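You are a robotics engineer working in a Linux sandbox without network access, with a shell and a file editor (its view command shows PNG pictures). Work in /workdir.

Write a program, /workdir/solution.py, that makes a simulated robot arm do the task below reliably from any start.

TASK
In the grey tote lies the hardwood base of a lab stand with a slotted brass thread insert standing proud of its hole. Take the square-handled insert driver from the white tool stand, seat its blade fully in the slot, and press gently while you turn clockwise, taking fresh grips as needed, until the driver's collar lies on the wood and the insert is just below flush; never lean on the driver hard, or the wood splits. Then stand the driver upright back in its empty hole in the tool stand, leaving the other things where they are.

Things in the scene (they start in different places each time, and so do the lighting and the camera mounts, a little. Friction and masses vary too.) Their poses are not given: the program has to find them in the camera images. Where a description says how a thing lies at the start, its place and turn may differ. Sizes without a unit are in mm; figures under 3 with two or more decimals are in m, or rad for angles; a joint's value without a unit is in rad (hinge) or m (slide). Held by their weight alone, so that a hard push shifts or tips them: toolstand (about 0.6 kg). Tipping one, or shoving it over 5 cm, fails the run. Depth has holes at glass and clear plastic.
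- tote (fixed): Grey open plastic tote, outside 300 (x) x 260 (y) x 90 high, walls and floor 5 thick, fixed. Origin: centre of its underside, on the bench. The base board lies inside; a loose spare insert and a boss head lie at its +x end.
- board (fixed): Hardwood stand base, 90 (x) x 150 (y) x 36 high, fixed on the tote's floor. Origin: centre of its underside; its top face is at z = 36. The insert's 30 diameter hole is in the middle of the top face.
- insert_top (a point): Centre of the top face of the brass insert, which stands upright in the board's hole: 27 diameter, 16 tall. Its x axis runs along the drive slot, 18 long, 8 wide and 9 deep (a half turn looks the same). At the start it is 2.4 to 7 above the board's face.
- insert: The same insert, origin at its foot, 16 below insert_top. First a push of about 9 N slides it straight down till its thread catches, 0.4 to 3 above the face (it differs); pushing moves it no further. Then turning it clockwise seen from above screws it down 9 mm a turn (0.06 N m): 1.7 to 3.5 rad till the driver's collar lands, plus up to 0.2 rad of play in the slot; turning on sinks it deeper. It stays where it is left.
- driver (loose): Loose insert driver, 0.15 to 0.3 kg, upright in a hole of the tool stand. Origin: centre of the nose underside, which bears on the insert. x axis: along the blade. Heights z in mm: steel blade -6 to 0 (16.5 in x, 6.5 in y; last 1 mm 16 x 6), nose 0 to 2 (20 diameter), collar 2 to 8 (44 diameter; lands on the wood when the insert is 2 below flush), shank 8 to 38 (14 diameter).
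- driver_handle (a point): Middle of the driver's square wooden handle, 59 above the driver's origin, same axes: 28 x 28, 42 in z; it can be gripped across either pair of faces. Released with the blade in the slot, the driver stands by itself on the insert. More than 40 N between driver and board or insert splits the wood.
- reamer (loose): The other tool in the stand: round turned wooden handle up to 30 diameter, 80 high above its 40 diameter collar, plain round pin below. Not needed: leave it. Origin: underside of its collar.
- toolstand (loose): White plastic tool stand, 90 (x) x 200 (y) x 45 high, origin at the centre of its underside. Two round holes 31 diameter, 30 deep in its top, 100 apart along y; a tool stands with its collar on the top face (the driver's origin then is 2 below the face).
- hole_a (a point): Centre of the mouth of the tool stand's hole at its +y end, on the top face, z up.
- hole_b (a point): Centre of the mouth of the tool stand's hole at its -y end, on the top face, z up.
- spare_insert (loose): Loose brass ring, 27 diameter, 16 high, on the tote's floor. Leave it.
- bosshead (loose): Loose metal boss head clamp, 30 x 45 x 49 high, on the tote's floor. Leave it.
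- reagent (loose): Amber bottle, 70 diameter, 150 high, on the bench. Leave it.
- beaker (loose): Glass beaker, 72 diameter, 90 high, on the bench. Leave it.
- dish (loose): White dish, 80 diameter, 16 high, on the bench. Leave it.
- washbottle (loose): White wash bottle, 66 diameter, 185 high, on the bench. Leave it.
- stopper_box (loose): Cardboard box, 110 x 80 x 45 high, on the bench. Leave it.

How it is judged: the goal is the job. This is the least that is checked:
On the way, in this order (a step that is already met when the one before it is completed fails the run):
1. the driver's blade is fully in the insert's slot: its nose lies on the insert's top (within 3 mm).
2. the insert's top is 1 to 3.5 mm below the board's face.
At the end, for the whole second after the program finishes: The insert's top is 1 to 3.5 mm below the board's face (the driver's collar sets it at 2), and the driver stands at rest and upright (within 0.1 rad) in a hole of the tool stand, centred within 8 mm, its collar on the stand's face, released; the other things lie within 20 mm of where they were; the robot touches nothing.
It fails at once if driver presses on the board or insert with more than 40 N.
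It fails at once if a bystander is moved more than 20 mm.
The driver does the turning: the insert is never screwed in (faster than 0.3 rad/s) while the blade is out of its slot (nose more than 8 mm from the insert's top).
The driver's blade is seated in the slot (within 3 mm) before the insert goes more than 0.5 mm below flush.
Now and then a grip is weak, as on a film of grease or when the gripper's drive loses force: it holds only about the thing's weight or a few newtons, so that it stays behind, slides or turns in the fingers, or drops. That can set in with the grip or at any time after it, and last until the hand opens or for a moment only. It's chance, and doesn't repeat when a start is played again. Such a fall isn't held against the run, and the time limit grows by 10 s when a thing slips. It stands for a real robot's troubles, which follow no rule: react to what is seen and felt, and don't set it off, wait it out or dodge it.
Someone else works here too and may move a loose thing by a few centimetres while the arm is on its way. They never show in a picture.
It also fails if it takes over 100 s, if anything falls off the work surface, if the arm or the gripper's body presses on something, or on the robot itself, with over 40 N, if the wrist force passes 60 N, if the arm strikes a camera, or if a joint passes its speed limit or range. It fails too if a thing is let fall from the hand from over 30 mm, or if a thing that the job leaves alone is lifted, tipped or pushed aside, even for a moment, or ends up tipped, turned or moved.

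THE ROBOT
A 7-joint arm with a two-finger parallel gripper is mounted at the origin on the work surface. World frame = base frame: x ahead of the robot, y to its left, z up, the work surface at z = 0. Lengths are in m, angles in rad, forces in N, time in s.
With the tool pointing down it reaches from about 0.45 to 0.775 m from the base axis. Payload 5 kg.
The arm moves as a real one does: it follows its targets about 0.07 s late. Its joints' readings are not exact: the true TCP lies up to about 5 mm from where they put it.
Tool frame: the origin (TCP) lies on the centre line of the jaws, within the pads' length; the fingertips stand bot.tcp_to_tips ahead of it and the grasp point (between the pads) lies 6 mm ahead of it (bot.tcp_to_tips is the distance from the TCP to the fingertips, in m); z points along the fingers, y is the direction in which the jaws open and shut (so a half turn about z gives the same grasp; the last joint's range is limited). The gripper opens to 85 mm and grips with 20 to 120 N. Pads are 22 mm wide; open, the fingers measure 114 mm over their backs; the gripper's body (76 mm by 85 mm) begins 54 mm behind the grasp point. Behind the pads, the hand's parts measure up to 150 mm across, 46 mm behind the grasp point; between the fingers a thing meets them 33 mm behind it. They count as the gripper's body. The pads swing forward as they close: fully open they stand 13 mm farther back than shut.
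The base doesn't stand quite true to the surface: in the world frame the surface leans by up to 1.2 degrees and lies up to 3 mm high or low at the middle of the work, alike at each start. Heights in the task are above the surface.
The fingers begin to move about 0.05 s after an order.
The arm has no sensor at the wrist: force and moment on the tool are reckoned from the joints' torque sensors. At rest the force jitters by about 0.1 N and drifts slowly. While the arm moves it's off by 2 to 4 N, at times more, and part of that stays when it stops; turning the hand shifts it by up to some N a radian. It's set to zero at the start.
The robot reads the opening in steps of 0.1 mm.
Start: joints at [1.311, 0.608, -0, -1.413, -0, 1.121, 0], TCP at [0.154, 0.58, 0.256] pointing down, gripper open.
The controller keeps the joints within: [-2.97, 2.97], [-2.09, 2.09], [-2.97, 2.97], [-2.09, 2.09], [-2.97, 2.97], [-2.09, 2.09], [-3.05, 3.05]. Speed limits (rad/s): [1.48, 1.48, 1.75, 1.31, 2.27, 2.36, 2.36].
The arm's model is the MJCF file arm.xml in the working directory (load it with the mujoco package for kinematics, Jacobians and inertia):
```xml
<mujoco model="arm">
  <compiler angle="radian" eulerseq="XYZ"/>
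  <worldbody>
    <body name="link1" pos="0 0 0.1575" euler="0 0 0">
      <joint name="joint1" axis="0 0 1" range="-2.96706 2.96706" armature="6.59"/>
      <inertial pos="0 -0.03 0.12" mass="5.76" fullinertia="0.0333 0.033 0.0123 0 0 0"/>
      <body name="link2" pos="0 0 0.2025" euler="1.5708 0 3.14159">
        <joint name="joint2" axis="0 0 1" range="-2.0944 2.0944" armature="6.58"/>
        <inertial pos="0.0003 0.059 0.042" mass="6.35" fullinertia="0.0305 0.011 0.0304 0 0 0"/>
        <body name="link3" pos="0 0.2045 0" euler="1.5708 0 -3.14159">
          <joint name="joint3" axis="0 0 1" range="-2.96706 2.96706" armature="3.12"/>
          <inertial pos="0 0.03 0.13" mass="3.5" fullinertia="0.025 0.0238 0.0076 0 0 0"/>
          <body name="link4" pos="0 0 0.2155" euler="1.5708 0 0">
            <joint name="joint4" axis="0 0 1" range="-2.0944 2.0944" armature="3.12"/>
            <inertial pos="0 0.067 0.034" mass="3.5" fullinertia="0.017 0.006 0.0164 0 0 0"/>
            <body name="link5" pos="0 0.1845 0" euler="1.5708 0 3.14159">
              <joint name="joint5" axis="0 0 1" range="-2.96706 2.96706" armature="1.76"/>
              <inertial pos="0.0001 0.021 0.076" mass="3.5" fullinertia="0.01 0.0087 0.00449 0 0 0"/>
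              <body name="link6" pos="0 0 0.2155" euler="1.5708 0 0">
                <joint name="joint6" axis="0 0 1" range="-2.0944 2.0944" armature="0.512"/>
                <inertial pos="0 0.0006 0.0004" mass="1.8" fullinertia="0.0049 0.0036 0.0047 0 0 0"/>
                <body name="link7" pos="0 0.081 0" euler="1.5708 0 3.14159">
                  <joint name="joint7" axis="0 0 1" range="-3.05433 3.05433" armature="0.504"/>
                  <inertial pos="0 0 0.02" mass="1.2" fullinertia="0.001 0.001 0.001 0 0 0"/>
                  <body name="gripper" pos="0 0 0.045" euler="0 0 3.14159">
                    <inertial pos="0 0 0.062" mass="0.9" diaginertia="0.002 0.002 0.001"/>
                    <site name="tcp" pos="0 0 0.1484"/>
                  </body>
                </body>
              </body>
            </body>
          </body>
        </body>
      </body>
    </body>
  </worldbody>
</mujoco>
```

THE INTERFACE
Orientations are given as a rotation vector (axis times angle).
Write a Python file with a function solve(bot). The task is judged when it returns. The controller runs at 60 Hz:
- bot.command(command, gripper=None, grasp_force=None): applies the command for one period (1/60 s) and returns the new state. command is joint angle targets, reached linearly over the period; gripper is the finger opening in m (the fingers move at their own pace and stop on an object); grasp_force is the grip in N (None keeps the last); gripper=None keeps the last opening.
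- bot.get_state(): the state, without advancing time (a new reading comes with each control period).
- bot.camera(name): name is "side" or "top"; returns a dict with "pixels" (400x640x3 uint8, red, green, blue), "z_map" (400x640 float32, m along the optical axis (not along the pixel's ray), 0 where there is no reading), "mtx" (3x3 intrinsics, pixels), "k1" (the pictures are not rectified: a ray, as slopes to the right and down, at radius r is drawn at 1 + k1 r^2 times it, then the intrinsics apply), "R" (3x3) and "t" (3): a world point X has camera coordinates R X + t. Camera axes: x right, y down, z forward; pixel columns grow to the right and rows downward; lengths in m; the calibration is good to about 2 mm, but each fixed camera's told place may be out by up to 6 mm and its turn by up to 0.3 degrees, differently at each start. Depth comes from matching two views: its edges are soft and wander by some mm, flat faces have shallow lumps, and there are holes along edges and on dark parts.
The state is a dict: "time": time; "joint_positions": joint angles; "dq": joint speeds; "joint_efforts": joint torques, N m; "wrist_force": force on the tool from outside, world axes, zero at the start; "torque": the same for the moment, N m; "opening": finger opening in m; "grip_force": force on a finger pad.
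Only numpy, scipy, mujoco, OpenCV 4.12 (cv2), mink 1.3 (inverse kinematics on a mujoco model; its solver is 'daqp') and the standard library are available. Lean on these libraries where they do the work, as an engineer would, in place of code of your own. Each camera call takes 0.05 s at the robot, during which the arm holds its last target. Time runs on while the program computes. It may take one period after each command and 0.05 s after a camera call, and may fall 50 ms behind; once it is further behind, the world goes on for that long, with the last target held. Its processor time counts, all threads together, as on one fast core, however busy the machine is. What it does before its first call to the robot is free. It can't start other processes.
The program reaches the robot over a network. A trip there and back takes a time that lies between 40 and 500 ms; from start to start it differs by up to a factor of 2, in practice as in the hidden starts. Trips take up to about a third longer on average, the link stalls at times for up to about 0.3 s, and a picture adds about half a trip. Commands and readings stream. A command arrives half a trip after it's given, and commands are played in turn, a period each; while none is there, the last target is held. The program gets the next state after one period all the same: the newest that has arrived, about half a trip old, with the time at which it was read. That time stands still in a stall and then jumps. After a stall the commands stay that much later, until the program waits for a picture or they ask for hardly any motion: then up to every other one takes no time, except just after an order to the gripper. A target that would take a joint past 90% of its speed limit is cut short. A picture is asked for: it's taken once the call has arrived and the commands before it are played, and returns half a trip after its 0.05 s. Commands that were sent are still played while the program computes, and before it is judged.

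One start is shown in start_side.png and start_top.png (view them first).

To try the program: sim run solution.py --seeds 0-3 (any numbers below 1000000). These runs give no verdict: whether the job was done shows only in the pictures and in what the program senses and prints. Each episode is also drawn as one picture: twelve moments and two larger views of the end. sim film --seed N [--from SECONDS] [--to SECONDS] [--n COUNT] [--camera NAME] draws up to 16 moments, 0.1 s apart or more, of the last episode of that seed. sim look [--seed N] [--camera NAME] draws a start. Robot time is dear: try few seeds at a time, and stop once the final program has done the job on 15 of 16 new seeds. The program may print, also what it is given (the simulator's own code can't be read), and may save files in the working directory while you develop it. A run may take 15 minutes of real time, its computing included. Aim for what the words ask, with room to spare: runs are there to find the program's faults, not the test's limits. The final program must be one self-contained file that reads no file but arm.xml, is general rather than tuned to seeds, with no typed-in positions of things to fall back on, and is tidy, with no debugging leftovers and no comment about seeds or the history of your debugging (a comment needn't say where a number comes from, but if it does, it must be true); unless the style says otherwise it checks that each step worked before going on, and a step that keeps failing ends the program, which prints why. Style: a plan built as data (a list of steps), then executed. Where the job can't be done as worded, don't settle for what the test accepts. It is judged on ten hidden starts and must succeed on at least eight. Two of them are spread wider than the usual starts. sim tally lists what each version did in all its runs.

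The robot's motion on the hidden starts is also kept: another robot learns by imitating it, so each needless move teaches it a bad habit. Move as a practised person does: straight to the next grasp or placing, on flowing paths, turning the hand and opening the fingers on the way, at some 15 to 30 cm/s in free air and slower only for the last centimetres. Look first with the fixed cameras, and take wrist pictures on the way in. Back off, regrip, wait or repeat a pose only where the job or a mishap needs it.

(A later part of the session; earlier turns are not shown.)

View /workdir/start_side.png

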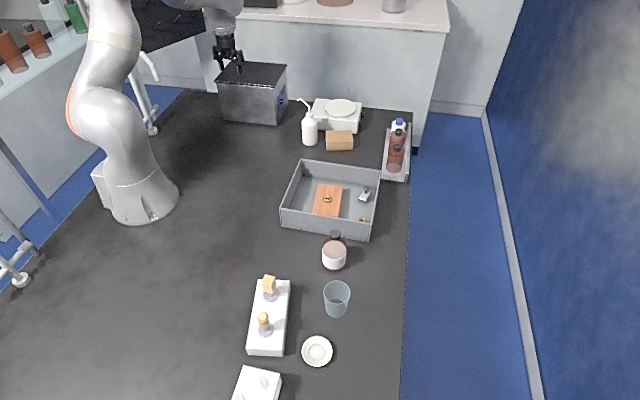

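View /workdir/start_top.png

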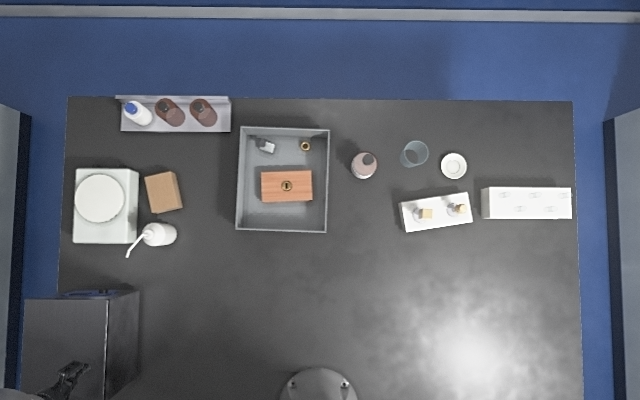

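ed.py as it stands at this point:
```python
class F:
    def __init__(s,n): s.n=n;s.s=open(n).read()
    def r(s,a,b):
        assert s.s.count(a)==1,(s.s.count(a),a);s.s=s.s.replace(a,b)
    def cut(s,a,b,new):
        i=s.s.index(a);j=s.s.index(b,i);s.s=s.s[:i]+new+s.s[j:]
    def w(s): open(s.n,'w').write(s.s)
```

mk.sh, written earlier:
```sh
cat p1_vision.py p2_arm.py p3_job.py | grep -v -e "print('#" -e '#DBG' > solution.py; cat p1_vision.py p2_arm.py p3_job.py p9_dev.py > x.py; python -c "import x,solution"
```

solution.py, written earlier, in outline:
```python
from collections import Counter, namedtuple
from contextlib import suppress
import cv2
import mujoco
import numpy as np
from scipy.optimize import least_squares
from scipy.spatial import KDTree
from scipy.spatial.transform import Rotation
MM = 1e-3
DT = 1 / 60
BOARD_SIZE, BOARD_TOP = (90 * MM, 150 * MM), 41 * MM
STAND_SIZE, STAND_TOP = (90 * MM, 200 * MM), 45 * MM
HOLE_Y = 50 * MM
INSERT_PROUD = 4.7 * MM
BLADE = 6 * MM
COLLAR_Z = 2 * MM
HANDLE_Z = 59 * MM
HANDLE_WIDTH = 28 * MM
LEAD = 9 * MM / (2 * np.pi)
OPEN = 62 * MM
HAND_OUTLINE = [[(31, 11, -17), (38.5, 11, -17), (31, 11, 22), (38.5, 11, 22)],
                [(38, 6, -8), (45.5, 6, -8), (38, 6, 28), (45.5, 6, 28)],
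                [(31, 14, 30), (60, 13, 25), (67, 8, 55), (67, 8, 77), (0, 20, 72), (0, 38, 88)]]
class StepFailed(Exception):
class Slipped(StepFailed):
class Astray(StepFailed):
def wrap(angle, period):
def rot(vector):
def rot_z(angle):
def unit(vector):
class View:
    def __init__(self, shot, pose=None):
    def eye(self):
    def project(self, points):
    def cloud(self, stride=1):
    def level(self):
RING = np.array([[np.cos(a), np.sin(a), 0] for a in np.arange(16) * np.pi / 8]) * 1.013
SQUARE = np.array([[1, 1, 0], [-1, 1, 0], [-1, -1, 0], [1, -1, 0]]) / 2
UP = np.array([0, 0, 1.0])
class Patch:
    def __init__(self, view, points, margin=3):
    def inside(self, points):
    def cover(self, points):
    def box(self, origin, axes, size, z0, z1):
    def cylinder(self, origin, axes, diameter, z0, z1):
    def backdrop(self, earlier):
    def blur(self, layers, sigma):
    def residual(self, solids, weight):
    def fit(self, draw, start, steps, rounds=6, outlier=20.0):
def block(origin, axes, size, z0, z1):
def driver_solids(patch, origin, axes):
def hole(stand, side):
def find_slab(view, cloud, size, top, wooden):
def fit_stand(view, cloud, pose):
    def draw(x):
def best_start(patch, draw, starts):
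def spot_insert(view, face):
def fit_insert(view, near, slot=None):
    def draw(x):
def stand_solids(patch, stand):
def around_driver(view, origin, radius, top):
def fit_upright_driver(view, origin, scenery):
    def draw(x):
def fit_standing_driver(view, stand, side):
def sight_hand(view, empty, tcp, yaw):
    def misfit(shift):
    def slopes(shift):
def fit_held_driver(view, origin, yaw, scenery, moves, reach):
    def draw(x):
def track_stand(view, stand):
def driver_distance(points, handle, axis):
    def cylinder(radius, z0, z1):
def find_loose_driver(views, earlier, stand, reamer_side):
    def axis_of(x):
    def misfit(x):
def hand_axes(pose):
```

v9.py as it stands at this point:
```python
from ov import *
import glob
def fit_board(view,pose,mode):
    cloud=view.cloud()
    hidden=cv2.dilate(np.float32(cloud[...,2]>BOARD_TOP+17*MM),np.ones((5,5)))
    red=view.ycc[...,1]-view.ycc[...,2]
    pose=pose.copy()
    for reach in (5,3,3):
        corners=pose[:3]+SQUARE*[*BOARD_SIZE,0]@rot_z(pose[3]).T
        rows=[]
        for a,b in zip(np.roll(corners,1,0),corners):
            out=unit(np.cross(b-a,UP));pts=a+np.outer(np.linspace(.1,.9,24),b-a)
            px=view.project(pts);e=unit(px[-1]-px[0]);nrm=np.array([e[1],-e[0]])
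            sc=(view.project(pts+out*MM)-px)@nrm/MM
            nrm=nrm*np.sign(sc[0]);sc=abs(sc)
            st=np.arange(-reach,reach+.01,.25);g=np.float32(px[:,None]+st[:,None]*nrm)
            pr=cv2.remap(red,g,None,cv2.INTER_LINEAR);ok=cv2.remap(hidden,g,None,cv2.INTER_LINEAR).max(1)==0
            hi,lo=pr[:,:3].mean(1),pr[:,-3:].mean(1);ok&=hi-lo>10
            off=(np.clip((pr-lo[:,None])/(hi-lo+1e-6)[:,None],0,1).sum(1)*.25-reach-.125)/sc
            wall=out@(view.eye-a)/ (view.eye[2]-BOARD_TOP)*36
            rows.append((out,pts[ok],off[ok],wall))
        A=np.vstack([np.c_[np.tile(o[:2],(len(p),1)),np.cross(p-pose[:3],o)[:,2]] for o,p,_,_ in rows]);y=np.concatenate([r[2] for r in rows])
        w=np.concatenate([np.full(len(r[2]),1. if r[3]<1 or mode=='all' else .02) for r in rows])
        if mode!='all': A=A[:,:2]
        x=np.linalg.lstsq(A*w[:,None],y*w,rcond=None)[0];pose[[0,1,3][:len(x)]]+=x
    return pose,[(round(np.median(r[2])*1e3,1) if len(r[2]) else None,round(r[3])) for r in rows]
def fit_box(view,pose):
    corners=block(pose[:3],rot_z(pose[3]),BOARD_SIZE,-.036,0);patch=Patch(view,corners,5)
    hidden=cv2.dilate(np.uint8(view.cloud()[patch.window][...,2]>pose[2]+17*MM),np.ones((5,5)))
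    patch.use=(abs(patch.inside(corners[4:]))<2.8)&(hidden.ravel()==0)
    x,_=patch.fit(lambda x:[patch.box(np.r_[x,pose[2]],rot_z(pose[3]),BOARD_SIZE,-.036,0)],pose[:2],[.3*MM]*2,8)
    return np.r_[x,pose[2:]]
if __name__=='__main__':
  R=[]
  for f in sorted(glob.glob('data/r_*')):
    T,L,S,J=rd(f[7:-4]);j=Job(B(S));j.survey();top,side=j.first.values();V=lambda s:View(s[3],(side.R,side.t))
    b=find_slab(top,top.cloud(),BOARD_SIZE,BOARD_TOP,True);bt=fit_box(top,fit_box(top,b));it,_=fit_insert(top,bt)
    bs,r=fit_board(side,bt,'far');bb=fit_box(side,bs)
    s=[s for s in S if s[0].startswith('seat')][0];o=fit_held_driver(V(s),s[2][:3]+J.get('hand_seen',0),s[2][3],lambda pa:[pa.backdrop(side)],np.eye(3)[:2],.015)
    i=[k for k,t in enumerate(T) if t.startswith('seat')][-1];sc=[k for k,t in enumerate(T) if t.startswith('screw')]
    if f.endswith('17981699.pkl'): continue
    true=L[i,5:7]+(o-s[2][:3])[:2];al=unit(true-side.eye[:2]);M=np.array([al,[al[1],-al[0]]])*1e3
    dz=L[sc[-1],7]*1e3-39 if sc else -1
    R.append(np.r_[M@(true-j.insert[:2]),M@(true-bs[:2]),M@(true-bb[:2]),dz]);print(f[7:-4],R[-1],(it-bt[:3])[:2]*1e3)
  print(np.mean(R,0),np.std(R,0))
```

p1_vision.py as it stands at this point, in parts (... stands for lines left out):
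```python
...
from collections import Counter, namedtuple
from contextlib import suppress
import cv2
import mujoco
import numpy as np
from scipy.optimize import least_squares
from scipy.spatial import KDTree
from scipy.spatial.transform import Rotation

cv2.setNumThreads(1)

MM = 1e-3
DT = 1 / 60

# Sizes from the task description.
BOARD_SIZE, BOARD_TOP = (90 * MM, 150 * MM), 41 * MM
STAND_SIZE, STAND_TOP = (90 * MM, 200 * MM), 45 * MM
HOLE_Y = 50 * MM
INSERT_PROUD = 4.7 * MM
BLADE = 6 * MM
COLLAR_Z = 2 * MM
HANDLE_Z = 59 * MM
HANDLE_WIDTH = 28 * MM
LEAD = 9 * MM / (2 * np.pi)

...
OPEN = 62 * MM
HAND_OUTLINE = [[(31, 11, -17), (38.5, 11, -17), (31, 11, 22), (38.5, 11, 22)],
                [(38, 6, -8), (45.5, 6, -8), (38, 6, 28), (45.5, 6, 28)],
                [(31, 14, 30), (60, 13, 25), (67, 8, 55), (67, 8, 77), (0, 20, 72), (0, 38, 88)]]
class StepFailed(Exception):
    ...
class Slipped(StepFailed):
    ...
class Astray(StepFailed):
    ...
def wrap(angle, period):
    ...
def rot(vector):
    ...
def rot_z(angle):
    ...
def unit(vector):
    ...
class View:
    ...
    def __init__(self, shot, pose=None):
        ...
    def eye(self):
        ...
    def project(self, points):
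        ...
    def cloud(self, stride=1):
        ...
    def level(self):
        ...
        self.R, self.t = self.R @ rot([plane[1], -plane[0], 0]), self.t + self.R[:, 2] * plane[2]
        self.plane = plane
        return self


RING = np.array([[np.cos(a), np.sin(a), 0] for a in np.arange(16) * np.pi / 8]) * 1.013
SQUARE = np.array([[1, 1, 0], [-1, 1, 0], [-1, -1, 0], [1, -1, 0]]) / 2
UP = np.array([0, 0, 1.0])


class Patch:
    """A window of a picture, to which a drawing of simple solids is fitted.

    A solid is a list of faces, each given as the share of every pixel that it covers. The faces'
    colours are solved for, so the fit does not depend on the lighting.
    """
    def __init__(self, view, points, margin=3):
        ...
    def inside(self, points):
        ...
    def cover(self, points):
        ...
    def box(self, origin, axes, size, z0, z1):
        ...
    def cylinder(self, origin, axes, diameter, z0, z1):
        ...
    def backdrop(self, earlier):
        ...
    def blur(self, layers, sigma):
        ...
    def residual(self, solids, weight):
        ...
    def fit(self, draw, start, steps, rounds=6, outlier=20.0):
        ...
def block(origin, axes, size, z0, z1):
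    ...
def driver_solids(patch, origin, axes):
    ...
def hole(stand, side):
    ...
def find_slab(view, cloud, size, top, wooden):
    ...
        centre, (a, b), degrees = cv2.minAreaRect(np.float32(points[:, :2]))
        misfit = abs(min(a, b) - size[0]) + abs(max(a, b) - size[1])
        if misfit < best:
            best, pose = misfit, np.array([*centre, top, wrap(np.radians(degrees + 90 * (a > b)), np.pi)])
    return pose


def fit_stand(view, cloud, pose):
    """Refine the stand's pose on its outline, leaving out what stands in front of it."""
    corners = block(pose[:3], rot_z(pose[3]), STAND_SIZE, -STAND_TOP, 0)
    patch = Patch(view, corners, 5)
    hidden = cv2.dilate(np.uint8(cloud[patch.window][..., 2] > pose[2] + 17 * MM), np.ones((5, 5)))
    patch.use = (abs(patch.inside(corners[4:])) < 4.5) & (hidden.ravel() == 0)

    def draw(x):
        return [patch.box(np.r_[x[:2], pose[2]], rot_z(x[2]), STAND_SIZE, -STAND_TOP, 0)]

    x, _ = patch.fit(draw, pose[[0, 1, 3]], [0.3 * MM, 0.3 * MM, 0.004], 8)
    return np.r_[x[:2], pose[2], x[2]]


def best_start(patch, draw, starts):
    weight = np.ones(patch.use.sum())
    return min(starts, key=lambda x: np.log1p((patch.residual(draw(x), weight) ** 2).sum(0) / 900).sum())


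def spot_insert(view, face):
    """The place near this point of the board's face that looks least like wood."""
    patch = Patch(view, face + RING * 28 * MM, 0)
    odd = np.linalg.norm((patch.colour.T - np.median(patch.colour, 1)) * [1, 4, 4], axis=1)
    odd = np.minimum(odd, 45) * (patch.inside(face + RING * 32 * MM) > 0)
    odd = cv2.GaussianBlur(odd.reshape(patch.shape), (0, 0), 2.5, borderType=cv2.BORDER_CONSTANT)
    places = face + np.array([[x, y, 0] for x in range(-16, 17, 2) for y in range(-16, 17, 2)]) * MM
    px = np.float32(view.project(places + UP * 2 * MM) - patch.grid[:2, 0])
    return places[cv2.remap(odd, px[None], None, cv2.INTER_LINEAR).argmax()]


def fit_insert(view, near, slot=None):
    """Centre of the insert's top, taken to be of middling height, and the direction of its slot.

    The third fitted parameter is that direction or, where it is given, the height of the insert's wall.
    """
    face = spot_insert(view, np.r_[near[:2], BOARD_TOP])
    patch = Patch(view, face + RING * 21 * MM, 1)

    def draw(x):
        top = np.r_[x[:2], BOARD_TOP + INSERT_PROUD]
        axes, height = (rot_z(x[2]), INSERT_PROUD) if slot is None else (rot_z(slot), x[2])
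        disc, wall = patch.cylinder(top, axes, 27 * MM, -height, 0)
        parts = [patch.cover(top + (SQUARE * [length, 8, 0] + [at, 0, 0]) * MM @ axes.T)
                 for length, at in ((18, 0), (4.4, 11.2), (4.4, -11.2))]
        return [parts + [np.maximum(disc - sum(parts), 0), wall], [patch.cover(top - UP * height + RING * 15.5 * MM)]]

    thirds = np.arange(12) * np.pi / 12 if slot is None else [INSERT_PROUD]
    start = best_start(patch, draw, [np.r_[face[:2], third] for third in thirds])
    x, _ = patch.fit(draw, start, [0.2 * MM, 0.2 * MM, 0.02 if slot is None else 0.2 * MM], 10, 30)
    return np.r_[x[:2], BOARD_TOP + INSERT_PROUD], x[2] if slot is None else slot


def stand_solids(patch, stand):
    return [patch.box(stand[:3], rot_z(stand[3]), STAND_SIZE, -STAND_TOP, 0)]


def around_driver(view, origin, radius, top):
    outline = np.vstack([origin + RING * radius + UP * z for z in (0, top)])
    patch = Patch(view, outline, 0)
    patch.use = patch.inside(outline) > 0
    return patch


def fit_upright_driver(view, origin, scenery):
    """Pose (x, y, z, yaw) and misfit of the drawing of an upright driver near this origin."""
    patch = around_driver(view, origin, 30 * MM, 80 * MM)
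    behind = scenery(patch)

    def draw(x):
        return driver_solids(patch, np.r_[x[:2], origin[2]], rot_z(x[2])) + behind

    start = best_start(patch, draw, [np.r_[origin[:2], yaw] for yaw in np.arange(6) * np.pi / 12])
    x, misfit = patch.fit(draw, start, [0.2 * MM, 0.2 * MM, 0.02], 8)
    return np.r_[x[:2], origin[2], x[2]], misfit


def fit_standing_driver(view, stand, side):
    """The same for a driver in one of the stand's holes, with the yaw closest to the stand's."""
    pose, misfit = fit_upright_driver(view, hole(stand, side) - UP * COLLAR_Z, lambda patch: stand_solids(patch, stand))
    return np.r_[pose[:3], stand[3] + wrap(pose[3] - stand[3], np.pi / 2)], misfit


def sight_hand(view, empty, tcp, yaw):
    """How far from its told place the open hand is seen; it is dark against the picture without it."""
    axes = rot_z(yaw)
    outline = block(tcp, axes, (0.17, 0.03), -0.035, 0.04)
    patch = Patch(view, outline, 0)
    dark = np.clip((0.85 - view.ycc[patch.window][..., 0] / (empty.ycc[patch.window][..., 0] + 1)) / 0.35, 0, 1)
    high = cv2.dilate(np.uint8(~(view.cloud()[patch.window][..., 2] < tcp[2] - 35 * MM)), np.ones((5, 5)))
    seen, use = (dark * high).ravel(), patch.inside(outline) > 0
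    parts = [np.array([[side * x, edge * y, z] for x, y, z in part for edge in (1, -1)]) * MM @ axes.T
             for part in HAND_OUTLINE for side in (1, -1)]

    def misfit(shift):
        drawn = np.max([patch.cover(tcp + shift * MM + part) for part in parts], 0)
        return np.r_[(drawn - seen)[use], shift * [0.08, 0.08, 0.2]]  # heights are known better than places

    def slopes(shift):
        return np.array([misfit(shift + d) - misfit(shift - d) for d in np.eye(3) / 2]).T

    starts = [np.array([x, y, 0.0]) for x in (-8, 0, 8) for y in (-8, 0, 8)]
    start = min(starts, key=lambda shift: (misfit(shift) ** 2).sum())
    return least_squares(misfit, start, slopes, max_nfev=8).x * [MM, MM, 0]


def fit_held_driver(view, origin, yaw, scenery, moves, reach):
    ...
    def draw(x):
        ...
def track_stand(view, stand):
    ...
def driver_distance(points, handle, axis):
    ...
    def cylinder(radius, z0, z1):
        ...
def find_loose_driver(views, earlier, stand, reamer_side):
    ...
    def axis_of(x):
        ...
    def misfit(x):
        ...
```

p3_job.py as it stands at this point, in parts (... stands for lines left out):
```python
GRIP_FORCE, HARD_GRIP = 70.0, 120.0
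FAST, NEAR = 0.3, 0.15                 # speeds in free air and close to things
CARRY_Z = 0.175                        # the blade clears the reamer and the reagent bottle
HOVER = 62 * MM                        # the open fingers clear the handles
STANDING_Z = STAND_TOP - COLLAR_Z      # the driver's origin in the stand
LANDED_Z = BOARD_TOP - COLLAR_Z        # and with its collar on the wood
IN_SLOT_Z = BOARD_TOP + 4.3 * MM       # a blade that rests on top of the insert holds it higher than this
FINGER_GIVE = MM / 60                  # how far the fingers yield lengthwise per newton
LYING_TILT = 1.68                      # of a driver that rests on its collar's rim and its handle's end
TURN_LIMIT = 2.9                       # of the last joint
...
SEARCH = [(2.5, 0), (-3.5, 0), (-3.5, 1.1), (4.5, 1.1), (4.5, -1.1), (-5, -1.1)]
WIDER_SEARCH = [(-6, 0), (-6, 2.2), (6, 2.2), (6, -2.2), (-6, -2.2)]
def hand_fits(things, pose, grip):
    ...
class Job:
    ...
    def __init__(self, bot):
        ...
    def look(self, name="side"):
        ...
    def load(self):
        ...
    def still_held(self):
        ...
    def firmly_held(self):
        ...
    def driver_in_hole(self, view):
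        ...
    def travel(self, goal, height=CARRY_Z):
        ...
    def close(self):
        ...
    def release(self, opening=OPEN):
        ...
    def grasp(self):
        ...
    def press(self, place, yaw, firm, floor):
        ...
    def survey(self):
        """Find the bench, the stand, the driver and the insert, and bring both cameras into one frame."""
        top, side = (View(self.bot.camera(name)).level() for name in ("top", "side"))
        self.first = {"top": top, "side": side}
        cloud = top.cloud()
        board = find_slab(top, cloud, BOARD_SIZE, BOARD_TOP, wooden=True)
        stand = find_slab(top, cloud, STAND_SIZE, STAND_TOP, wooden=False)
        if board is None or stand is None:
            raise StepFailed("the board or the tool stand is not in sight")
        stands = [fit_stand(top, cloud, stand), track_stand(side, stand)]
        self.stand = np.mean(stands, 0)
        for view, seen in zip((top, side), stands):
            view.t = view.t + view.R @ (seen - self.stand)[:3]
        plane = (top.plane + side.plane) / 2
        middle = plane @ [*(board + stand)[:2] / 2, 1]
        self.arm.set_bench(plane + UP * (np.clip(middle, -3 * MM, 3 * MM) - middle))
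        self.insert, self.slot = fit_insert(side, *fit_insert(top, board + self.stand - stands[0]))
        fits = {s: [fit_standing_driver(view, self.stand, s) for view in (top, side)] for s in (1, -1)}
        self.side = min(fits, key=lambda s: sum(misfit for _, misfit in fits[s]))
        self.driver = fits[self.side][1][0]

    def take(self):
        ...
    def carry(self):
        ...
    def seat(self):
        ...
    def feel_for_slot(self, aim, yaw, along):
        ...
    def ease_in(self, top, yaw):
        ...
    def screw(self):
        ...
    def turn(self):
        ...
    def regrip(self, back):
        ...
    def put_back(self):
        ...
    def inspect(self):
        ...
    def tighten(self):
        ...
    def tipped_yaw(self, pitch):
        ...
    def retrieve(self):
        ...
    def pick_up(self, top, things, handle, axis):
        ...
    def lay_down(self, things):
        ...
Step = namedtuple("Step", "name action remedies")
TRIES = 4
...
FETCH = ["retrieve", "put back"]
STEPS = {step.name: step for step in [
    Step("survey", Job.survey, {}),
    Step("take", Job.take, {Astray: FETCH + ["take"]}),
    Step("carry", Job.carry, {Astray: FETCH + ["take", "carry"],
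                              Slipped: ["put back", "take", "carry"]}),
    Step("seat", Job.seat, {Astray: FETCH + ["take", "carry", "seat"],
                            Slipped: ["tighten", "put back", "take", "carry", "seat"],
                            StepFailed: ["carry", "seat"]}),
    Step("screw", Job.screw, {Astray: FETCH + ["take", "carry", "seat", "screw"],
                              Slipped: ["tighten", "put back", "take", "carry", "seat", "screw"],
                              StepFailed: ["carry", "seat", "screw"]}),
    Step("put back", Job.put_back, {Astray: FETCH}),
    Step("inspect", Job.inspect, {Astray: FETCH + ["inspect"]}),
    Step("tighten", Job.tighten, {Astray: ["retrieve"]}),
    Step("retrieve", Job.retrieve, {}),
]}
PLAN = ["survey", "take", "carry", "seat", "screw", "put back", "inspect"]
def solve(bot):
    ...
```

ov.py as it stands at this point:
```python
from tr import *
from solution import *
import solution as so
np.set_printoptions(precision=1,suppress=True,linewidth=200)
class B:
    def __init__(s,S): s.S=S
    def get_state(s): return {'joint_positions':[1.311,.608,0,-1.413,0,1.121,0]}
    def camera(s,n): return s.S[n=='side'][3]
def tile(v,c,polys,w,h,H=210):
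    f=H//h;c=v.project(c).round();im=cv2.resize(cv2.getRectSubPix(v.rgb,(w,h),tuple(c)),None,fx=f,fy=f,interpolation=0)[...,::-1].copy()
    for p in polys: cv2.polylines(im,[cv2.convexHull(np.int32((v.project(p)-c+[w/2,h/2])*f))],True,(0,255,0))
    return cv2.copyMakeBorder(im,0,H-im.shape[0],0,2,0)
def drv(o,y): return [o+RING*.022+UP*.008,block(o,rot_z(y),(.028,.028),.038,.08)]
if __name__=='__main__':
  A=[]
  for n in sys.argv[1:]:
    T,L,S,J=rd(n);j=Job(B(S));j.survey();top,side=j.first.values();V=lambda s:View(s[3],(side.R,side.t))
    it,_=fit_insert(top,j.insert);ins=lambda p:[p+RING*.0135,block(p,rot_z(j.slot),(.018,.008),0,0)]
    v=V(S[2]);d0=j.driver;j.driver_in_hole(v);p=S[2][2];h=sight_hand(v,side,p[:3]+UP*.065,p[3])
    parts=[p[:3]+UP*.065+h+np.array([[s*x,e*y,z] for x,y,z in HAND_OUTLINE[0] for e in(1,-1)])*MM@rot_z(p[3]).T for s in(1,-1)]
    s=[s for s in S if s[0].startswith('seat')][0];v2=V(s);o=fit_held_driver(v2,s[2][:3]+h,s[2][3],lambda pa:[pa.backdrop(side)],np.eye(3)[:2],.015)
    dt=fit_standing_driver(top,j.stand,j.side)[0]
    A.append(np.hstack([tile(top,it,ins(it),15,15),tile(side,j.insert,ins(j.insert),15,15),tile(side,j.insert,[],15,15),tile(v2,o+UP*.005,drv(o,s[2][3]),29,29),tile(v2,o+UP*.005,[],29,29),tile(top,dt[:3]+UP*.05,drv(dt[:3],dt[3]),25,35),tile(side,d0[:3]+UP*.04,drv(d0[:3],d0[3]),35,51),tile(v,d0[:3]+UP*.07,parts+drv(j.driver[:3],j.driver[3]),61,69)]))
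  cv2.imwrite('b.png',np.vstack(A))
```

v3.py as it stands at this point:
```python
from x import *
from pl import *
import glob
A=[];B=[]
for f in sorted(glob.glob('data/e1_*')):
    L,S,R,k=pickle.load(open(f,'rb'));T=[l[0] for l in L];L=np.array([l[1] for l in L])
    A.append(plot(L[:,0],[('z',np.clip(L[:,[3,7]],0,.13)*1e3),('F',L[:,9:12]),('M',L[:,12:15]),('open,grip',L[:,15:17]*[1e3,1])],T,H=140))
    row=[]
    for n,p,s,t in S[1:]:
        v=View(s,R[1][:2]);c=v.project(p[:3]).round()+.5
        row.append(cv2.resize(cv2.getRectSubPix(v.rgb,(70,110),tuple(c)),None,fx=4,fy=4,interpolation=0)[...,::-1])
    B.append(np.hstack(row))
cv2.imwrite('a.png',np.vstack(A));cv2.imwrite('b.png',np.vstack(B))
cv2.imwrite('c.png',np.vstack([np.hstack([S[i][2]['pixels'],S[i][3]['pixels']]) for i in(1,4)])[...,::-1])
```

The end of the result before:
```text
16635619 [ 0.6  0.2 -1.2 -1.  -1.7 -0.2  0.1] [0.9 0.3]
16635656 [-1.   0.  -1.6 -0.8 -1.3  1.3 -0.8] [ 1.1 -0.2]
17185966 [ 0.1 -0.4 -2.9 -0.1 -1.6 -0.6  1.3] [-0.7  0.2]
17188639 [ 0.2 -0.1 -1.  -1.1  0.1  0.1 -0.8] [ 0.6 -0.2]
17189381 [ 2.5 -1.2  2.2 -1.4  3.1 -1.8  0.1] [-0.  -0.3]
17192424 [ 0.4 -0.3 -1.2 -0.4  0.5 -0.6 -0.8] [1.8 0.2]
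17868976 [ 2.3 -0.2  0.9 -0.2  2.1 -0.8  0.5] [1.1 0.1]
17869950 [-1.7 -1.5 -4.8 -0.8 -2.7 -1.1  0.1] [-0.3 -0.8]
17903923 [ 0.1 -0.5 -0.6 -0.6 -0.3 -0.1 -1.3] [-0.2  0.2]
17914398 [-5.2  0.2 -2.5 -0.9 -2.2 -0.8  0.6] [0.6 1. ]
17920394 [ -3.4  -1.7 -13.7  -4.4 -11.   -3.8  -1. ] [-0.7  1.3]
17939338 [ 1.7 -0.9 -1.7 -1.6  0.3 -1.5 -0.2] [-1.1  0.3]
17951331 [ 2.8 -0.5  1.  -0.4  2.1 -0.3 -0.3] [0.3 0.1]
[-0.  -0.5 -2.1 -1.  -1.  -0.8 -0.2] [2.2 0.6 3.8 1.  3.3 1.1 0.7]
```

```bash
cd /workdir; export OMP_NUM_THREADS=1 OPENBLAS_NUM_THREADS=1; cat > v10.py <<'E'
from v9 import *
def cases():
  D=[]
  for f in sorted(glob.glob('data/r_*')):
    T,L,S,J=rd(f[7:-4])
    if f.endswith('17981699.pkl'): continue
    j=Job(B(S));j.survey();top,side=j.first.values()
    s=[s for s in S if s[0].startswith('seat')][0]
    i=[k for k,t in enumerate(T) if t.startswith('seat')];sc=[k for k,t in enumerate(T) if t.startswith('screw')]
    l=L[i];k=np.argmax(l[:,11]-np.median(l[:40,11])>5);h=l[k,7]-.041
    if l[k,7]-l[-1,7]>.0065:h-=.006
    D.append(dict(n=f[7:-4],top=top,side=side,v=View(s[3],(side.R,side.t)),p=s[2],hs=J.get('hand_seen',0),move=L[i[-1],5:7]-s[2][:2],j=j,h=h,dz=(L[sc[-1],7]-.039 if sc else -.001)))
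  return D
def held(d,rad=.03,top=.05,gam=2,out=20,streak=False,cw=1,ins=False,fz=.042):
    view,yaw=d['v'],d['p'][3];o=d['o'];axes=rot_z(yaw);near=np.sign(axes[:,0]@(view.eye-o))
    patch=around_driver(view,o,rad,top);patch.colour[0]=200*(patch.colour[0]/200)**(gam/2);patch.colour[1:]*=cw
    behind=[patch.backdrop(d['side'])];e=view.eye-o;a=rot_z(np.arctan2(e[1],e[0]))
    if ins: behind=[[patch.cover(block(d['j'].insert,a,(.001,.001),0,0)[:1]+np.vstack([RING*.0135,RING*.015-UP*.005]))]]+behind
    def draw(x):
        p=o+np.r_[x,0];h,s,c=driver_solids(patch,p,axes)
        if streak:
            k=c[0]*patch.cover(p+UP*.008+(SQUARE*[.03,.013,0]+[.015,0,0])@a.T);c=[c[0]-k,k,c[1]]
        f,b=([patch.cover(block(p+axes[:,0]*sd*.018,axes,(.008,.022),fz,.1))] for sd in(near,-near))
        return [f,h,s,b,c]+behind
    return o[:2]+patch.fit(draw,[0,0],[.2*MM]*2,10,out)[0]
def insert(d,gam=2,out=30,cw=1,clip=999,knownh=False,halves=False):
    view,j=d['side'],d['j'];patch=Patch(view,j.insert-UP*.003+RING*.024,1);c=patch.colour;c[0]=200*(c[0]/200)**(gam/2);c[1:]*=cw;m=np.median(c[0]);c[0]=np.clip(c[0],m-2*clip,m+clip);axes=rot_z(j.slot)
    height=d['h']-d['dz'] if knownh else .0047
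    def draw(x):
        top=np.r_[x,.0457];disc,wall=patch.cylinder(top,axes,.027,-height,0)
        parts=[patch.cover(top+(SQUARE*[l,8,0]+[at,0,0])*MM@axes.T) for l,at in((18,0),(4.4,11.2),(4.4,-11.2))[:3 if halves else 1]]
        ring=np.maximum(np.maximum(patch.cover(top-UP*height+RING*.015),disc+wall)-disc,0)
        return [parts+[np.maximum(disc-sum(parts),0),ring]]
    return patch.fit(draw,best_start(patch,draw,[j.insert[:2]+[a*MM,b*MM] for a in(-2,0,2) for b in range(-6,7,2)]),[.2*MM]*2,10,out)[0]
if __name__=='__main__':
  D=cases()
  for d in D:
    d['o']=fit_held_driver(d['v'],d['p'][:3]+d['hs'],d['p'][3],lambda pa:[pa.backdrop(d['side'])],np.eye(3)[:2],.015)
    r=d['j'].insert-d['side'].eye;al=unit(r[:2]);d['M']=np.array([al,[al[1],-al[0]]])*1e3;d['hc']=r[:2]/r[2]*(d['h']-.0457)
  print('h',np.array([d['h']*1e3 for d in D]))
  def ev(H,I,name):
    for hc in(0,1):
      E=np.array([d['M']@(h+d['move']-i-hc*d['hc']) for d,h,i in zip(D,H,I)]);print(name if hc else '',E.mean(0),'sd %.2f %.2f'%tuple(E.std(0)),E[:,0] if hc else '',end='\n' if hc else ' ')
  H=[d['o'][:2] for d in D];ev(H,[d['j'].insert[:2] for d in D],'base')
  for kw in [{},dict(gam=1),dict(gam=1,clip=15),dict(gam=1,clip=15,cw=2),dict(gam=1,clip=15,cw=2,knownh=True),dict(gam=1,clip=8,cw=4),dict(gam=1,clip=15,cw=2,halves=True)]: ev(H,[insert(d,**kw) for d in D],kw)
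  I=[insert(d,gam=1,clip=15,cw=2) for d in D]
  for kw in [dict(gam=1),dict(streak=True),dict(gam=1,streak=True),dict(gam=1,streak=True,cw=2),dict(gam=1,streak=True,cw=2,ins=True),dict(gam=1,streak=True,top=.012),dict(gam=1,streak=True,top=.08),dict(gam=1,streak=True,out=10),dict(gam=1,streak=True,cw=4,out=40)]: ev([held(d,**kw) for d in D],I,kw)
E
python v10.py
```

```text
h [4.  3.8 4.5 3.7 6.2 3.9 4.5 4.8 3.3 5.2 8.8 3.6 3.6]
 [-0.  -0.5] sd 2.25 0.59  base [-44.4  -0.5] sd 4.23 0.59 [-47.7 -52.6 -42.  -47.2 -38.5 -45.1 -38.3 -48.9 -40.9 -45.4 -43.8 -47.6 -39.4]
 [ 0.4 -0.7] sd 2.24 0.58  {} [-44.   -0.7] sd 4.68 0.58 [-48.4 -52.3 -40.7 -46.1 -37.  -44.4 -38.4 -48.9 -40.2 -43.7 -43.8 -49.8 -38.6]
 [ 0.4 -0.6] sd 2.16 0.56  {'gam': 1} [-44.   -0.6] sd 4.62 0.56 [-48.2 -52.  -41.1 -46.1 -37.1 -44.3 -38.3 -48.9 -40.  -43.3 -43.8 -49.8 -38.8]
 [ 0.8 -1. ] sd 3.91 1.15  {'gam': 1, 'clip': 15} [-43.5  -1. ] sd 5.59 1.15 [-48.1 -52.1 -40.1 -46.2 -32.3 -43.6 -38.1 -48.8 -40.4 -41.1 -49.8 -47.8 -37.5]
 [ 0.8 -1.1] sd 3.88 1.12  {'gam': 1, 'clip': 15, 'cw': 2} [-43.5  -1.1] sd 5.55 1.12 [-48.1 -52.  -40.2 -46.3 -32.5 -43.6 -38.1 -48.8 -40.2 -40.9 -49.9 -47.6 -37.7]
 [ 1.1 -0.9] sd 2.06 0.47  {'gam': 1, 'clip': 15, 'cw': 2, 'knownh': True} [-43.3  -0.9] sd 4.67 0.47 [-47.5 -51.9 -39.3 -46.2 -38.  -43.6 -37.8 -48.8 -40.2 -40.7 -43.3 -48.  -37. ]
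 [-0.2 -1.5] sd 2.84 1.90  {'gam': 1, 'clip': 8, 'cw': 4} [-44.6  -1.5] sd 4.53 1.90 [-49.2 -51.3 -41.8 -47.1 -39.9 -43.2 -38.1 -49.  -40.  -42.1 -49.  -49.5 -39. ]
 [ 0.9 -0.9] sd 3.65 1.11  {'gam': 1, 'clip': 15, 'cw': 2, 'halves': True} [-43.5  -0.9] sd 5.39 1.11 [-47.5 -51.8 -40.6 -46.3 -32.5 -43.8 -38.2 -48.9 -40.3 -41.1 -48.8 -47.8 -37.8]
 [ 1.1 -1. ] sd 3.98 1.06  {'gam': 1} [-43.2  -1. ] sd 5.55 1.06 [-48.1 -52.  -39.5 -45.3 -32.6 -43.4 -39.2 -48.5 -40.  -40.4 -49.9 -46.8 -36.4]
 [ 0.8 -1.1] sd 3.91 1.18  {'streak': True} [-43.6  -1.1] sd 5.57 1.18 [-47.6 -51.9 -40.3 -46.  -32.5 -43.5 -39.1 -48.8 -40.1 -41.  -50.  -49.  -37.1]
 [ 1.2 -1. ] sd 4.00 1.13  {'gam': 1, 'streak': True} [-43.2  -1. ] sd 5.54 1.13 [-47.7 -52.  -39.5 -45.3 -32.5 -43.1 -39.1 -48.5 -39.9 -40.5 -50.  -47.  -36.4]
 [ 1.2 -1.1] sd 3.98 1.10  {'gam': 1, 'streak': True, 'cw': 2} [-43.1  -1.1] sd 5.46 1.10 [-47.6 -52.  -39.6 -45.3 -32.8 -42.7 -39.2 -48.6 -39.8 -40.7 -49.9 -46.4 -36.3]
 [ 1.5 -1. ] sd 3.95 1.11  {'gam': 1, 'streak': True, 'cw': 2, 'ins': True} [-42.9  -1. ] sd 5.26 1.11 [-46.5 -51.7 -39.6 -45.4 -32.8 -42.5 -39.3 -47.3 -39.8 -40.7 -49.9 -46.  -36.2]
 [ 1.1 -1.3] sd 3.64 1.28  {'gam': 1, 'streak': True, 'top': 0.012} [-43.3  -1.3] sd 5.09 1.28 [-46.7 -51.9 -40.  -44.8 -34.3 -42.9 -40.  -47.4 -39.8 -40.9 -49.6 -48.2 -36.4]
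 [ 2.  -1.1] sd 4.10 1.08  {'gam': 1, 'streak': True, 'top': 0.08} [-42.4  -1.1] sd 5.58 1.08 [-46.3 -51.6 -39.1 -45.3 -31.8 -42.2 -36.  -48.4 -39.2 -40.6 -49.3 -44.6 -37. ]
 [ 1.2 -1.1] sd 3.98 1.08  {'gam': 1, 'streak': True, 'out': 10} [-43.2  -1.1] sd 5.53 1.08 [-48.5 -52.  -39.5 -45.4 -32.5 -43.3 -39.1 -47.7 -39.6 -41.  -49.9 -46.9 -36.4]
 [ 1.1 -1.1] sd 3.62 1.16  {'gam': 1, 'streak': True, 'cw': 4, 'out': 40} [-43.2  -1.1] sd 4.97 1.16 [-47.5 -52.  -39.8 -45.  -35.6 -42.7 -39.3 -48.5 -40.1 -40.5 -49.5 -45.4 -36.2]
```

```bash
cd /workdir; export OMP_NUM_THREADS=1 OPENBLAS_NUM_THREADS=1; python - <<'E'
from ed import F
v=F('v10.py');v.r("d['h']-.0457","d['h']-.0047");v.r("l[-1,7]>.0065","l[-1,7]>.0065 or h>.008")
v.r("if knownh else .0047","if knownh==1 else knownh or .0047")
v.cut("  for kw in [{}","  for kw in [dict(gam=1),dict(streak","""  for kw in [dict(gam=1,knownh=1),dict(gam=1,knownh=.004),dict(gam=1,clip=25,cw=2,knownh=1),dict(gam=1,clip=25,cw=2,knownh=.004),dict(gam=1,clip=25,cw=2,knownh=.003),dict(gam=1,clip=40,cw=2,knownh=.0035),dict(gam=1,clip=40,cw=2,knownh=.0035,halves=True)]: ev(H,[insert(d,**kw) for d in D],kw)
  I=[insert(d,gam=1,clip=40,cw=2,knownh=.0035) for d in D]
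""");v.w()
E
python v10.py
```

```text
h [4.  3.8 4.5 3.7 6.2 3.9 4.5 4.8 3.3 5.2 2.8 3.6 3.6]
 [-0.  -0.5] sd 2.25 0.59  base [-0.7 -0.5] sd 2.48 0.59 [-0.2 -2.1 -0.1 -0.9  4.  -0.4  2.1 -1.6 -1.3 -4.8 -5.4  0.4  1.8]
 [ 0.6 -0.7] sd 2.16 0.55  {'gam': 1, 'knownh': 1} [-0.  -0.7] sd 2.51 0.55 [-0.2 -1.5  1.9  0.3  4.7  0.4  2.3 -1.6 -0.4 -2.7 -5.5 -0.7  2.7]
 [ 0.8 -0.6] sd 2.09 0.53  {'gam': 1, 'knownh': 0.004} [ 0.1 -0.6] sd 2.55 0.53 [-0.2 -1.2  1.4  0.5  5.7  0.7  2.3 -1.3 -0.4 -1.6 -5.5 -1.   2.7]
 [ 0.3 -0.9] sd 3.44 1.03  {'gam': 1, 'clip': 25, 'cw': 2, 'knownh': 1} [-0.3 -0.9] sd 3.90 1.03 [ -0.2  -1.5   1.9   0.3   4.6   0.5   2.7  -1.5  -0.4  -0.9 -12.3  -0.7   3.2]
 [ 0.3 -0.9] sd 3.68 0.91  {'gam': 1, 'clip': 25, 'cw': 2, 'knownh': 0.004} [-0.3 -0.9] sd 4.19 0.91 [ -0.3  -1.2   1.6   0.4   5.7   0.8   2.7  -1.3  -0.5  -0.7 -13.1  -1.    3.1]
 [ 1.3 -1. ] sd 4.31 1.00  {'gam': 1, 'clip': 25, 'cw': 2, 'knownh': 0.003} [ 0.6 -1. ] sd 4.92 1.00 [  0.8  -0.7   2.1   1.   11.1   1.5   2.9  -1.   -0.4   0.1 -12.8   0.    3.8]
 [ 0.4 -0.8] sd 3.63 0.95  {'gam': 1, 'clip': 40, 'cw': 2, 'knownh': 0.0035} [-0.2 -0.8] sd 4.11 0.95 [  0.2  -1.    1.6   0.7   5.6   0.9   2.6  -1.2  -0.4  -1.2 -12.8  -0.5   2.9]
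 [ 0.5 -0.8] sd 3.66 0.99  {'gam': 1, 'clip': 40, 'cw': 2, 'knownh': 0.0035, 'halves': True} [-0.2 -0.8] sd 4.15 0.99 [ -0.2  -0.9   1.2   0.8   6.4   0.8   2.6  -1.2  -0.3  -1.2 -12.8   0.1   2.7]
 [ 0.7 -0.8] sd 3.74 0.89  {'gam': 1} [ 0.1 -0.8] sd 4.19 0.89 [  0.2  -1.    2.3   1.6   5.6   1.1   1.5  -0.8  -0.2  -0.7 -12.9   0.4   4.2]
 [ 0.3 -0.8] sd 3.68 1.01  {'streak': True} [-0.3 -0.8] sd 4.15 1.01 [  0.7  -0.9   1.5   0.9   5.7   1.    1.7  -1.2  -0.4  -1.3 -12.9  -1.9   3.4]
 [ 0.8 -0.8] sd 3.77 0.97  {'gam': 1, 'streak': True} [ 0.1 -0.8] sd 4.22 0.97 [  0.6  -1.    2.3   1.6   5.7   1.3   1.6  -0.8  -0.1  -0.8 -12.9   0.1   4.2]
 [ 0.8 -0.8] sd 3.77 0.92  {'gam': 1, 'streak': True, 'cw': 2} [ 0.2 -0.8] sd 4.18 0.92 [  0.7  -1.    2.1   1.6   5.4   1.7   1.5  -0.9  -0.   -1.  -12.8   0.7   4.2]
 [ 1.  -0.8] sd 3.79 0.91  {'gam': 1, 'streak': True, 'cw': 2, 'ins': True} [ 0.4 -0.8] sd 4.20 0.91 [  1.8  -0.7   2.2   1.6   5.3   1.9   1.5   0.3  -0.   -1.  -12.8   1.1   4.3]
 [ 0.7 -1. ] sd 3.60 1.12  {'gam': 1, 'streak': True, 'top': 0.012} [ 0. -1.] sd 3.97 1.12 [  1.6  -0.9   1.8   2.1   3.9   1.6   0.8   0.2   0.   -1.3 -12.5  -1.    4.1]
 [ 1.5 -0.8] sd 3.90 0.89  {'gam': 1, 'streak': True, 'top': 0.08} [ 0.9 -0.8] sd 4.32 0.89 [  2.   -0.6   2.7   1.7   6.4   2.3   4.7  -0.7   0.6  -0.9 -12.3   2.5   3.6]
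 [ 0.7 -0.8] sd 3.75 0.92  {'gam': 1, 'streak': True, 'out': 10} [ 0.1 -0.8] sd 4.19 0.92 [ -0.2  -1.    2.3   1.6   5.7   1.2   1.6  -0.    0.2  -1.3 -12.8   0.2   4.1]
 [ 0.7 -0.8] sd 3.62 0.92  {'gam': 1, 'streak': True, 'cw': 4, 'out': 40} [ 0.1 -0.8] sd 3.91 0.92 [  0.9  -1.    2.    1.9   2.6   1.8   1.4  -0.8  -0.3  -0.8 -12.4   1.7   4.3]
```

```bash
cd /workdir; export OMP_NUM_THREADS=1 OPENBLAS_NUM_THREADS=1; python - <<'E'
from ed import F
v=F('p1_vision.py')
v.cut('def fit_stand(','def stand_solids','''def best_start(patch, draw, starts):
    weight = np.ones(patch.use.sum())
    return min(starts, key=lambda x: np.log1p((patch.residual(draw(x), weight) ** 2).sum(0) / 900).sum())


def fit_slab(view, cloud, pose, size, thickness, bands, turn=True):
    """Refine a box's pose on the pixels within some bands of its top's outline, leaving out what hides it."""
    def draw(x):
        return [patch.box(np.r_[x[:2], pose[2]], rot_z(pose[3] + x[2] * turn), size, -thickness, 0)]

    for band in bands:
        corners = block(pose[:3], rot_z(pose[3]), size, 0, 0)
        patch = Patch(view, corners, 7)
        hidden = cv2.dilate(np.uint8(cloud[patch.window][..., 2] > pose[2] + 17 * MM), np.ones((5, 5)))
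        patch.use = (abs(patch.inside(corners)) < band) & (hidden.ravel() == 0)
        x, _ = patch.fit(draw, [*pose[:2], 0], [0.3 * MM, 0.3 * MM, 0.004], 8)
        pose = np.r_[x[:2], pose[2], pose[3] + x[2]]
    return pose


def fit_stand(view, cloud, pose):
    return fit_slab(view, cloud, pose, STAND_SIZE, STAND_TOP, [4.5])


def insert_patch(view, centre, radius):
    """A window on the insert, with the glints of the brass cut off."""
    patch = Patch(view, centre + RING * radius, 1)
    light = 200 * np.sqrt(patch.colour[0] / 200)
    patch.colour = np.vstack([np.clip(light, np.median(light) - 50, np.median(light) + 25), 2 * patch.colour[1:]])
    return patch


def fit_slot(view, face):
    """Direction of the slot, which is the darkest part of the insert as seen from above."""
    centre = face + UP * INSERT_PROUD
    patch = Patch(view, centre + RING * 13 * MM, 2)
    patch.use = patch.inside(centre + RING * 11 * MM) > 0
    light = view.ycc[patch.window][..., 0].ravel()
    patch.colour = np.minimum(light, np.percentile(light[patch.use], 45)) * np.array([[1], [0], [0]])

    def draw(x):
        return [[patch.cover(block(centre + [*x[:2], 0], rot_z(x[2]), (18 * MM, 7 * MM), 0, 0))]]

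    span = (-1.5 * MM, 0, 1.5 * MM)
    start = best_start(patch, draw, [[a, b, yaw] for a in span for b in span for yaw in np.arange(8) * np.pi / 8])
    return patch.fit(draw, start, [0.2 * MM, 0.2 * MM, 0.02], 10, 40)[0][2]


def fit_insert(view, board, slot):
    """Centre of the insert's top in a slanting view, from the board's outline and from the insert itself."""
    cloud = view.cloud()
    wood = np.clip((view.ycc[..., 1] - view.ycc[..., 2] - 12) / 8, -1, 1) * (cloud[..., 2] < BOARD_TOP + 17 * MM)
    wood = np.float32(np.where(cloud[..., 2] < BOARD_TOP - 8 * MM, -1, wood))
    span = np.linspace(-0.5, 0.5, 21)
    face = np.array([[a * BOARD_SIZE[0], b * BOARD_SIZE[1], 0] for a in span for b in span[6:]]) @ rot_z(board[3]).T
    shifts = np.array([[a, b, 0] for a in range(-18, 19, 3) for b in range(-24, 25, 3)]) * MM
    inner, outer = (cv2.remap(wood, np.float32(view.project(board[:3] + shifts[:, None] + face * scale)), None,
                              cv2.INTER_LINEAR).mean(1) for scale in (1.0, 1.3))
    board = board + [*shifts[(inner - 0.85 * outer).argmax()], 0]
    centre = fit_slab(view, cloud, board, BOARD_SIZE, BOARD_THICKNESS, [4.5, 2.8], turn=False)[:3] + UP * INSERT_PROUD
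    patch = insert_patch(view, centre - UP * 2 * MM, 24 * MM)

    def draw(x):
        top = centre + [*x, 0]
        disc, wall = patch.cylinder(top, np.eye(3), 27 * MM, -INSERT_PROUD, 0)
        mouth = patch.cover(block(top, rot_z(slot), (18 * MM, 8 * MM), 0, 0))
        rim = np.maximum(patch.cover(top - UP * INSERT_PROUD + RING * 15 * MM) - disc, wall)
        return [[mouth, np.maximum(disc - mouth, 0), rim]]

    start = best_start(patch, draw, [[0, b * MM] for b in (-2, 0, 2)])
    x, _ = patch.fit(draw, start, [0.2 * MM] * 2, 10, 30)
    print('#ins', x * 1e3)
    return centre + [*0.6 * np.clip(x, -5 * MM, 5 * MM), 0]


''')
v.r("BOARD_SIZE, BOARD_TOP = (90 * MM, 150 * MM), 41 * MM","BOARD_SIZE, BOARD_THICKNESS, BOARD_TOP = (90 * MM, 150 * MM), 36 * MM, 41 * MM")
v.r("INSERT_PROUD = 4.7 * MM","INSERT_PROUD = 4 * MM  # a typical height at the start")
v.r("shift * [0.08, 0.08, 0.2]]  # heights are known better than places","0.08 * shift]")
v.r("max_nfev=8).x * [MM, MM, 0]","max_nfev=8).x * [MM, MM, MM]")
v.cut("    start = best_start(patch, draw, [np.r_[origin[:2], yaw]","    return np.r_[x[:2], origin[2], x[2]]","""    x, misfit = min((patch.fit(draw, [*origin[:2], yaw], [0.2 * MM, 0.2 * MM, 0.02], 7) for yaw in yaws),
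                    key=lambda fit: fit[1])
""")
v.r("def fit_upright_driver(view, origin, scenery):","def fit_upright_driver(view, origin, scenery, yaws=ANY_YAW):")
v.r("def fit_standing_driver(view, stand, side):","def fit_standing_driver(view, stand, side, yaws=ANY_YAW):")
v.r("- UP * COLLAR_Z, lambda patch: stand_solids(patch, stand))","- UP * COLLAR_Z,\n                                      lambda patch: stand_solids(patch, stand), yaws)")
v.r("UP = np.array([0, 0, 1.0])\n","UP = np.array([0, 0, 1.0])\nANY_YAW = (-np.pi / 6, 0, np.pi / 6)\n")
v.w()
j=F('p3_job.py')
j.r("        self.insert, self.slot = fit_insert(side, *fit_insert(top, board + self.stand - stands[0]))\n","""        board += [*(self.stand - stands[0])[:3], 0]
        self.slot = fit_slot(top, board[:3])
        self.insert = fit_insert(side, board, self.slot)
""")
j.r("        stands = [fit_stand","        board = fit_slab(top, cloud, board, BOARD_SIZE, BOARD_THICKNESS, [4.5, 2.8])\n        stands = [fit_stand")
j.w()
o=F('ov.py');o.r("it,_=fit_insert(top,j.insert);","it=fit_slab(top,top.cloud(),find_slab(top,top.cloud(),BOARD_SIZE,BOARD_TOP,True),BOARD_SIZE,.036,[4.5,2.8])[:3]+UP*.004;");o.r("from solution import *","from x import *");o.w()
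E
sh mk.sh; cat > v11.py <<'E'
from ov import *
import glob,time
R=[]
for f in sorted(glob.glob('data/r_*')):
    T,L,S,J=rd(f[7:-4]);j=Job(B(S));t=time.time();j.survey();t=time.time()-t;top,side=j.first.values();V=lambda s:View(s[3],(side.R,side.t))
    s=[s for s in S if s[0].startswith('seat')][0];hs=J.get('hand_seen',np.zeros(3));o=fit_held_driver(V(s),s[2][:3]+hs,s[2][3],lambda pa:[pa.backdrop(side)],np.eye(3)[:2],.015)
    i=[k for k,t in enumerate(T) if t.startswith('seat')][-1]
    true=L[i,5:7]+(o-s[2][:3])[:2];al=unit(true-side.eye[:2]);M=np.array([al,[al[1],-al[0]]])*1e3
    ys=[fit_standing_driver(v,j.stand,j.side) for v in(top,side,V(S[2]))];ot=[fit_standing_driver(v,j.stand,-j.side)[1] for v in(top,side)]
    p=S[2][2];h=sight_hand(V(S[2]),side,p[:3]+UP*.065,p[3])
    print(f[7:-4],M@(true-j.insert[:2]),'slot %.2f %.2f'%(wrap(j.slot,np.pi),s[2][3]),'yaw',*['%.2f(%.1f)'%(y[0][3],y[1]) for y in ys],np.array(ot),'hand',h*1e3,'%.2f'%t)
E
python v11.py | paste - -
```

```text
#ins [ 0.3 -1.4]	16635619 [-0.7 -0.1] slot -0.75 -0.74 yaw 0.00(12.0) 0.06(14.0) 0.07(13.9) [13.8 15.1] hand [ 2.1 -1.5  9.1] 0.39
#ins [ 1.4 -0.1]	16635656 [-1.   0.5] slot 0.11 0.12 yaw -0.10(11.9) -0.21(12.3) -0.23(14.5) [12.9 16.4] hand [-0.9  0.8  9.2] 0.38
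#ins [ 0.9 -2.2]	17185966 [-0.  -0.7] slot -0.66 -0.76 yaw -0.05(12.1) -0.04(12.7) -0.04(13.0) [14.3 16.8] hand [-7.   6.7 -2.4] 0.33
#ins [ 1.  -0.8]	17188639 [ 0.5 -1. ] slot -0.32 -0.29 yaw 0.41(12.3) 0.39(14.4) 0.39(14.1) [16.  18.9] hand [-4.8  0.5  1.7] 0.37
#ins [-0.8  0. ]	17189381 [ 3.  -1.1] slot 0.32 0.33 yaw -0.07(11.7) 0.04(13.8) 0.07(14.6) [12.1 17.1] hand [-2.7 -4.3 11.9] 0.34
#ins [ 0.  -0.3]	17192424 [ 0.8 -0.7] slot -0.04 -0.01 yaw 0.20(13.2) 0.26(13.3) 0.26(13.0) [14.3 16.7] hand [ 5.  -2.2 14.9] 0.31
#ins [-0.5 -0.4]	17868976 [ 2.  -0.5] slot 0.01 0.01 yaw 0.06(14.3) -0.04(13.7) -0.05(17.1) [13.9 16.2] hand [-5.4  5.7 -5.5] 0.35
#ins [ 0.2 -0.1]	17869950 [-2.5 -1.3] slot -0.41 -0.50 yaw 0.17(12.1) 0.14(12.7) 0.14(13.7) [14.6 16.2] hand [-8.6  5.5 -2.8] 0.37
#ins [ 0.1 -0.5]	17903923 [ 0.  -0.2] slot 0.17 0.19 yaw -0.41(11.9) -0.35(10.6) -0.34(15.3) [13.4 14.5] hand [-0.9  2.8  7.4] 0.34
#ins [-0.2 -0.4]	17914398 [-1.8 -0.5] slot -0.91 -0.88 yaw -0.11(10.4) 0.01(13.5) -0.01(13.0) [11.9 16.6] hand [  7.8 -10.3  21.9] 0.35
#ins [-1.3  1.2]	17920394 [-11.3  -4. ] slot -0.03 -0.01 yaw 0.27(12.9) 0.28(13.7) 0.28(13.4) [13.2 16.4] hand [-0.1  1.5  4.7] 0.35
#ins [-0.5  0.7]	17939338 [-0.1 -1.4] slot -0.73 -0.69 yaw 0.11(14.4) 0.20(10.9) 0.20(10.2) [16.6 15.1] hand [-7.6  8.6  2.9] 0.33
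#ins [ 0.9 -1.2]	17951331 [ 2.9 -0.7] slot -0.40 -0.51 yaw 0.51(12.6) 0.58(13.3) 0.59(13.2) [12.9 15.3] hand [ 0.  -1.1 13.7] 0.36
#ins [-0.9  0.9]	17981699 [-13.7   1.2] slot -0.70 -1.56 yaw 0.23(12.5) 0.27(13.9) 0.29(14.7) [13.2 16.1] hand [-7.2  2.6  4.5] 0.39
```

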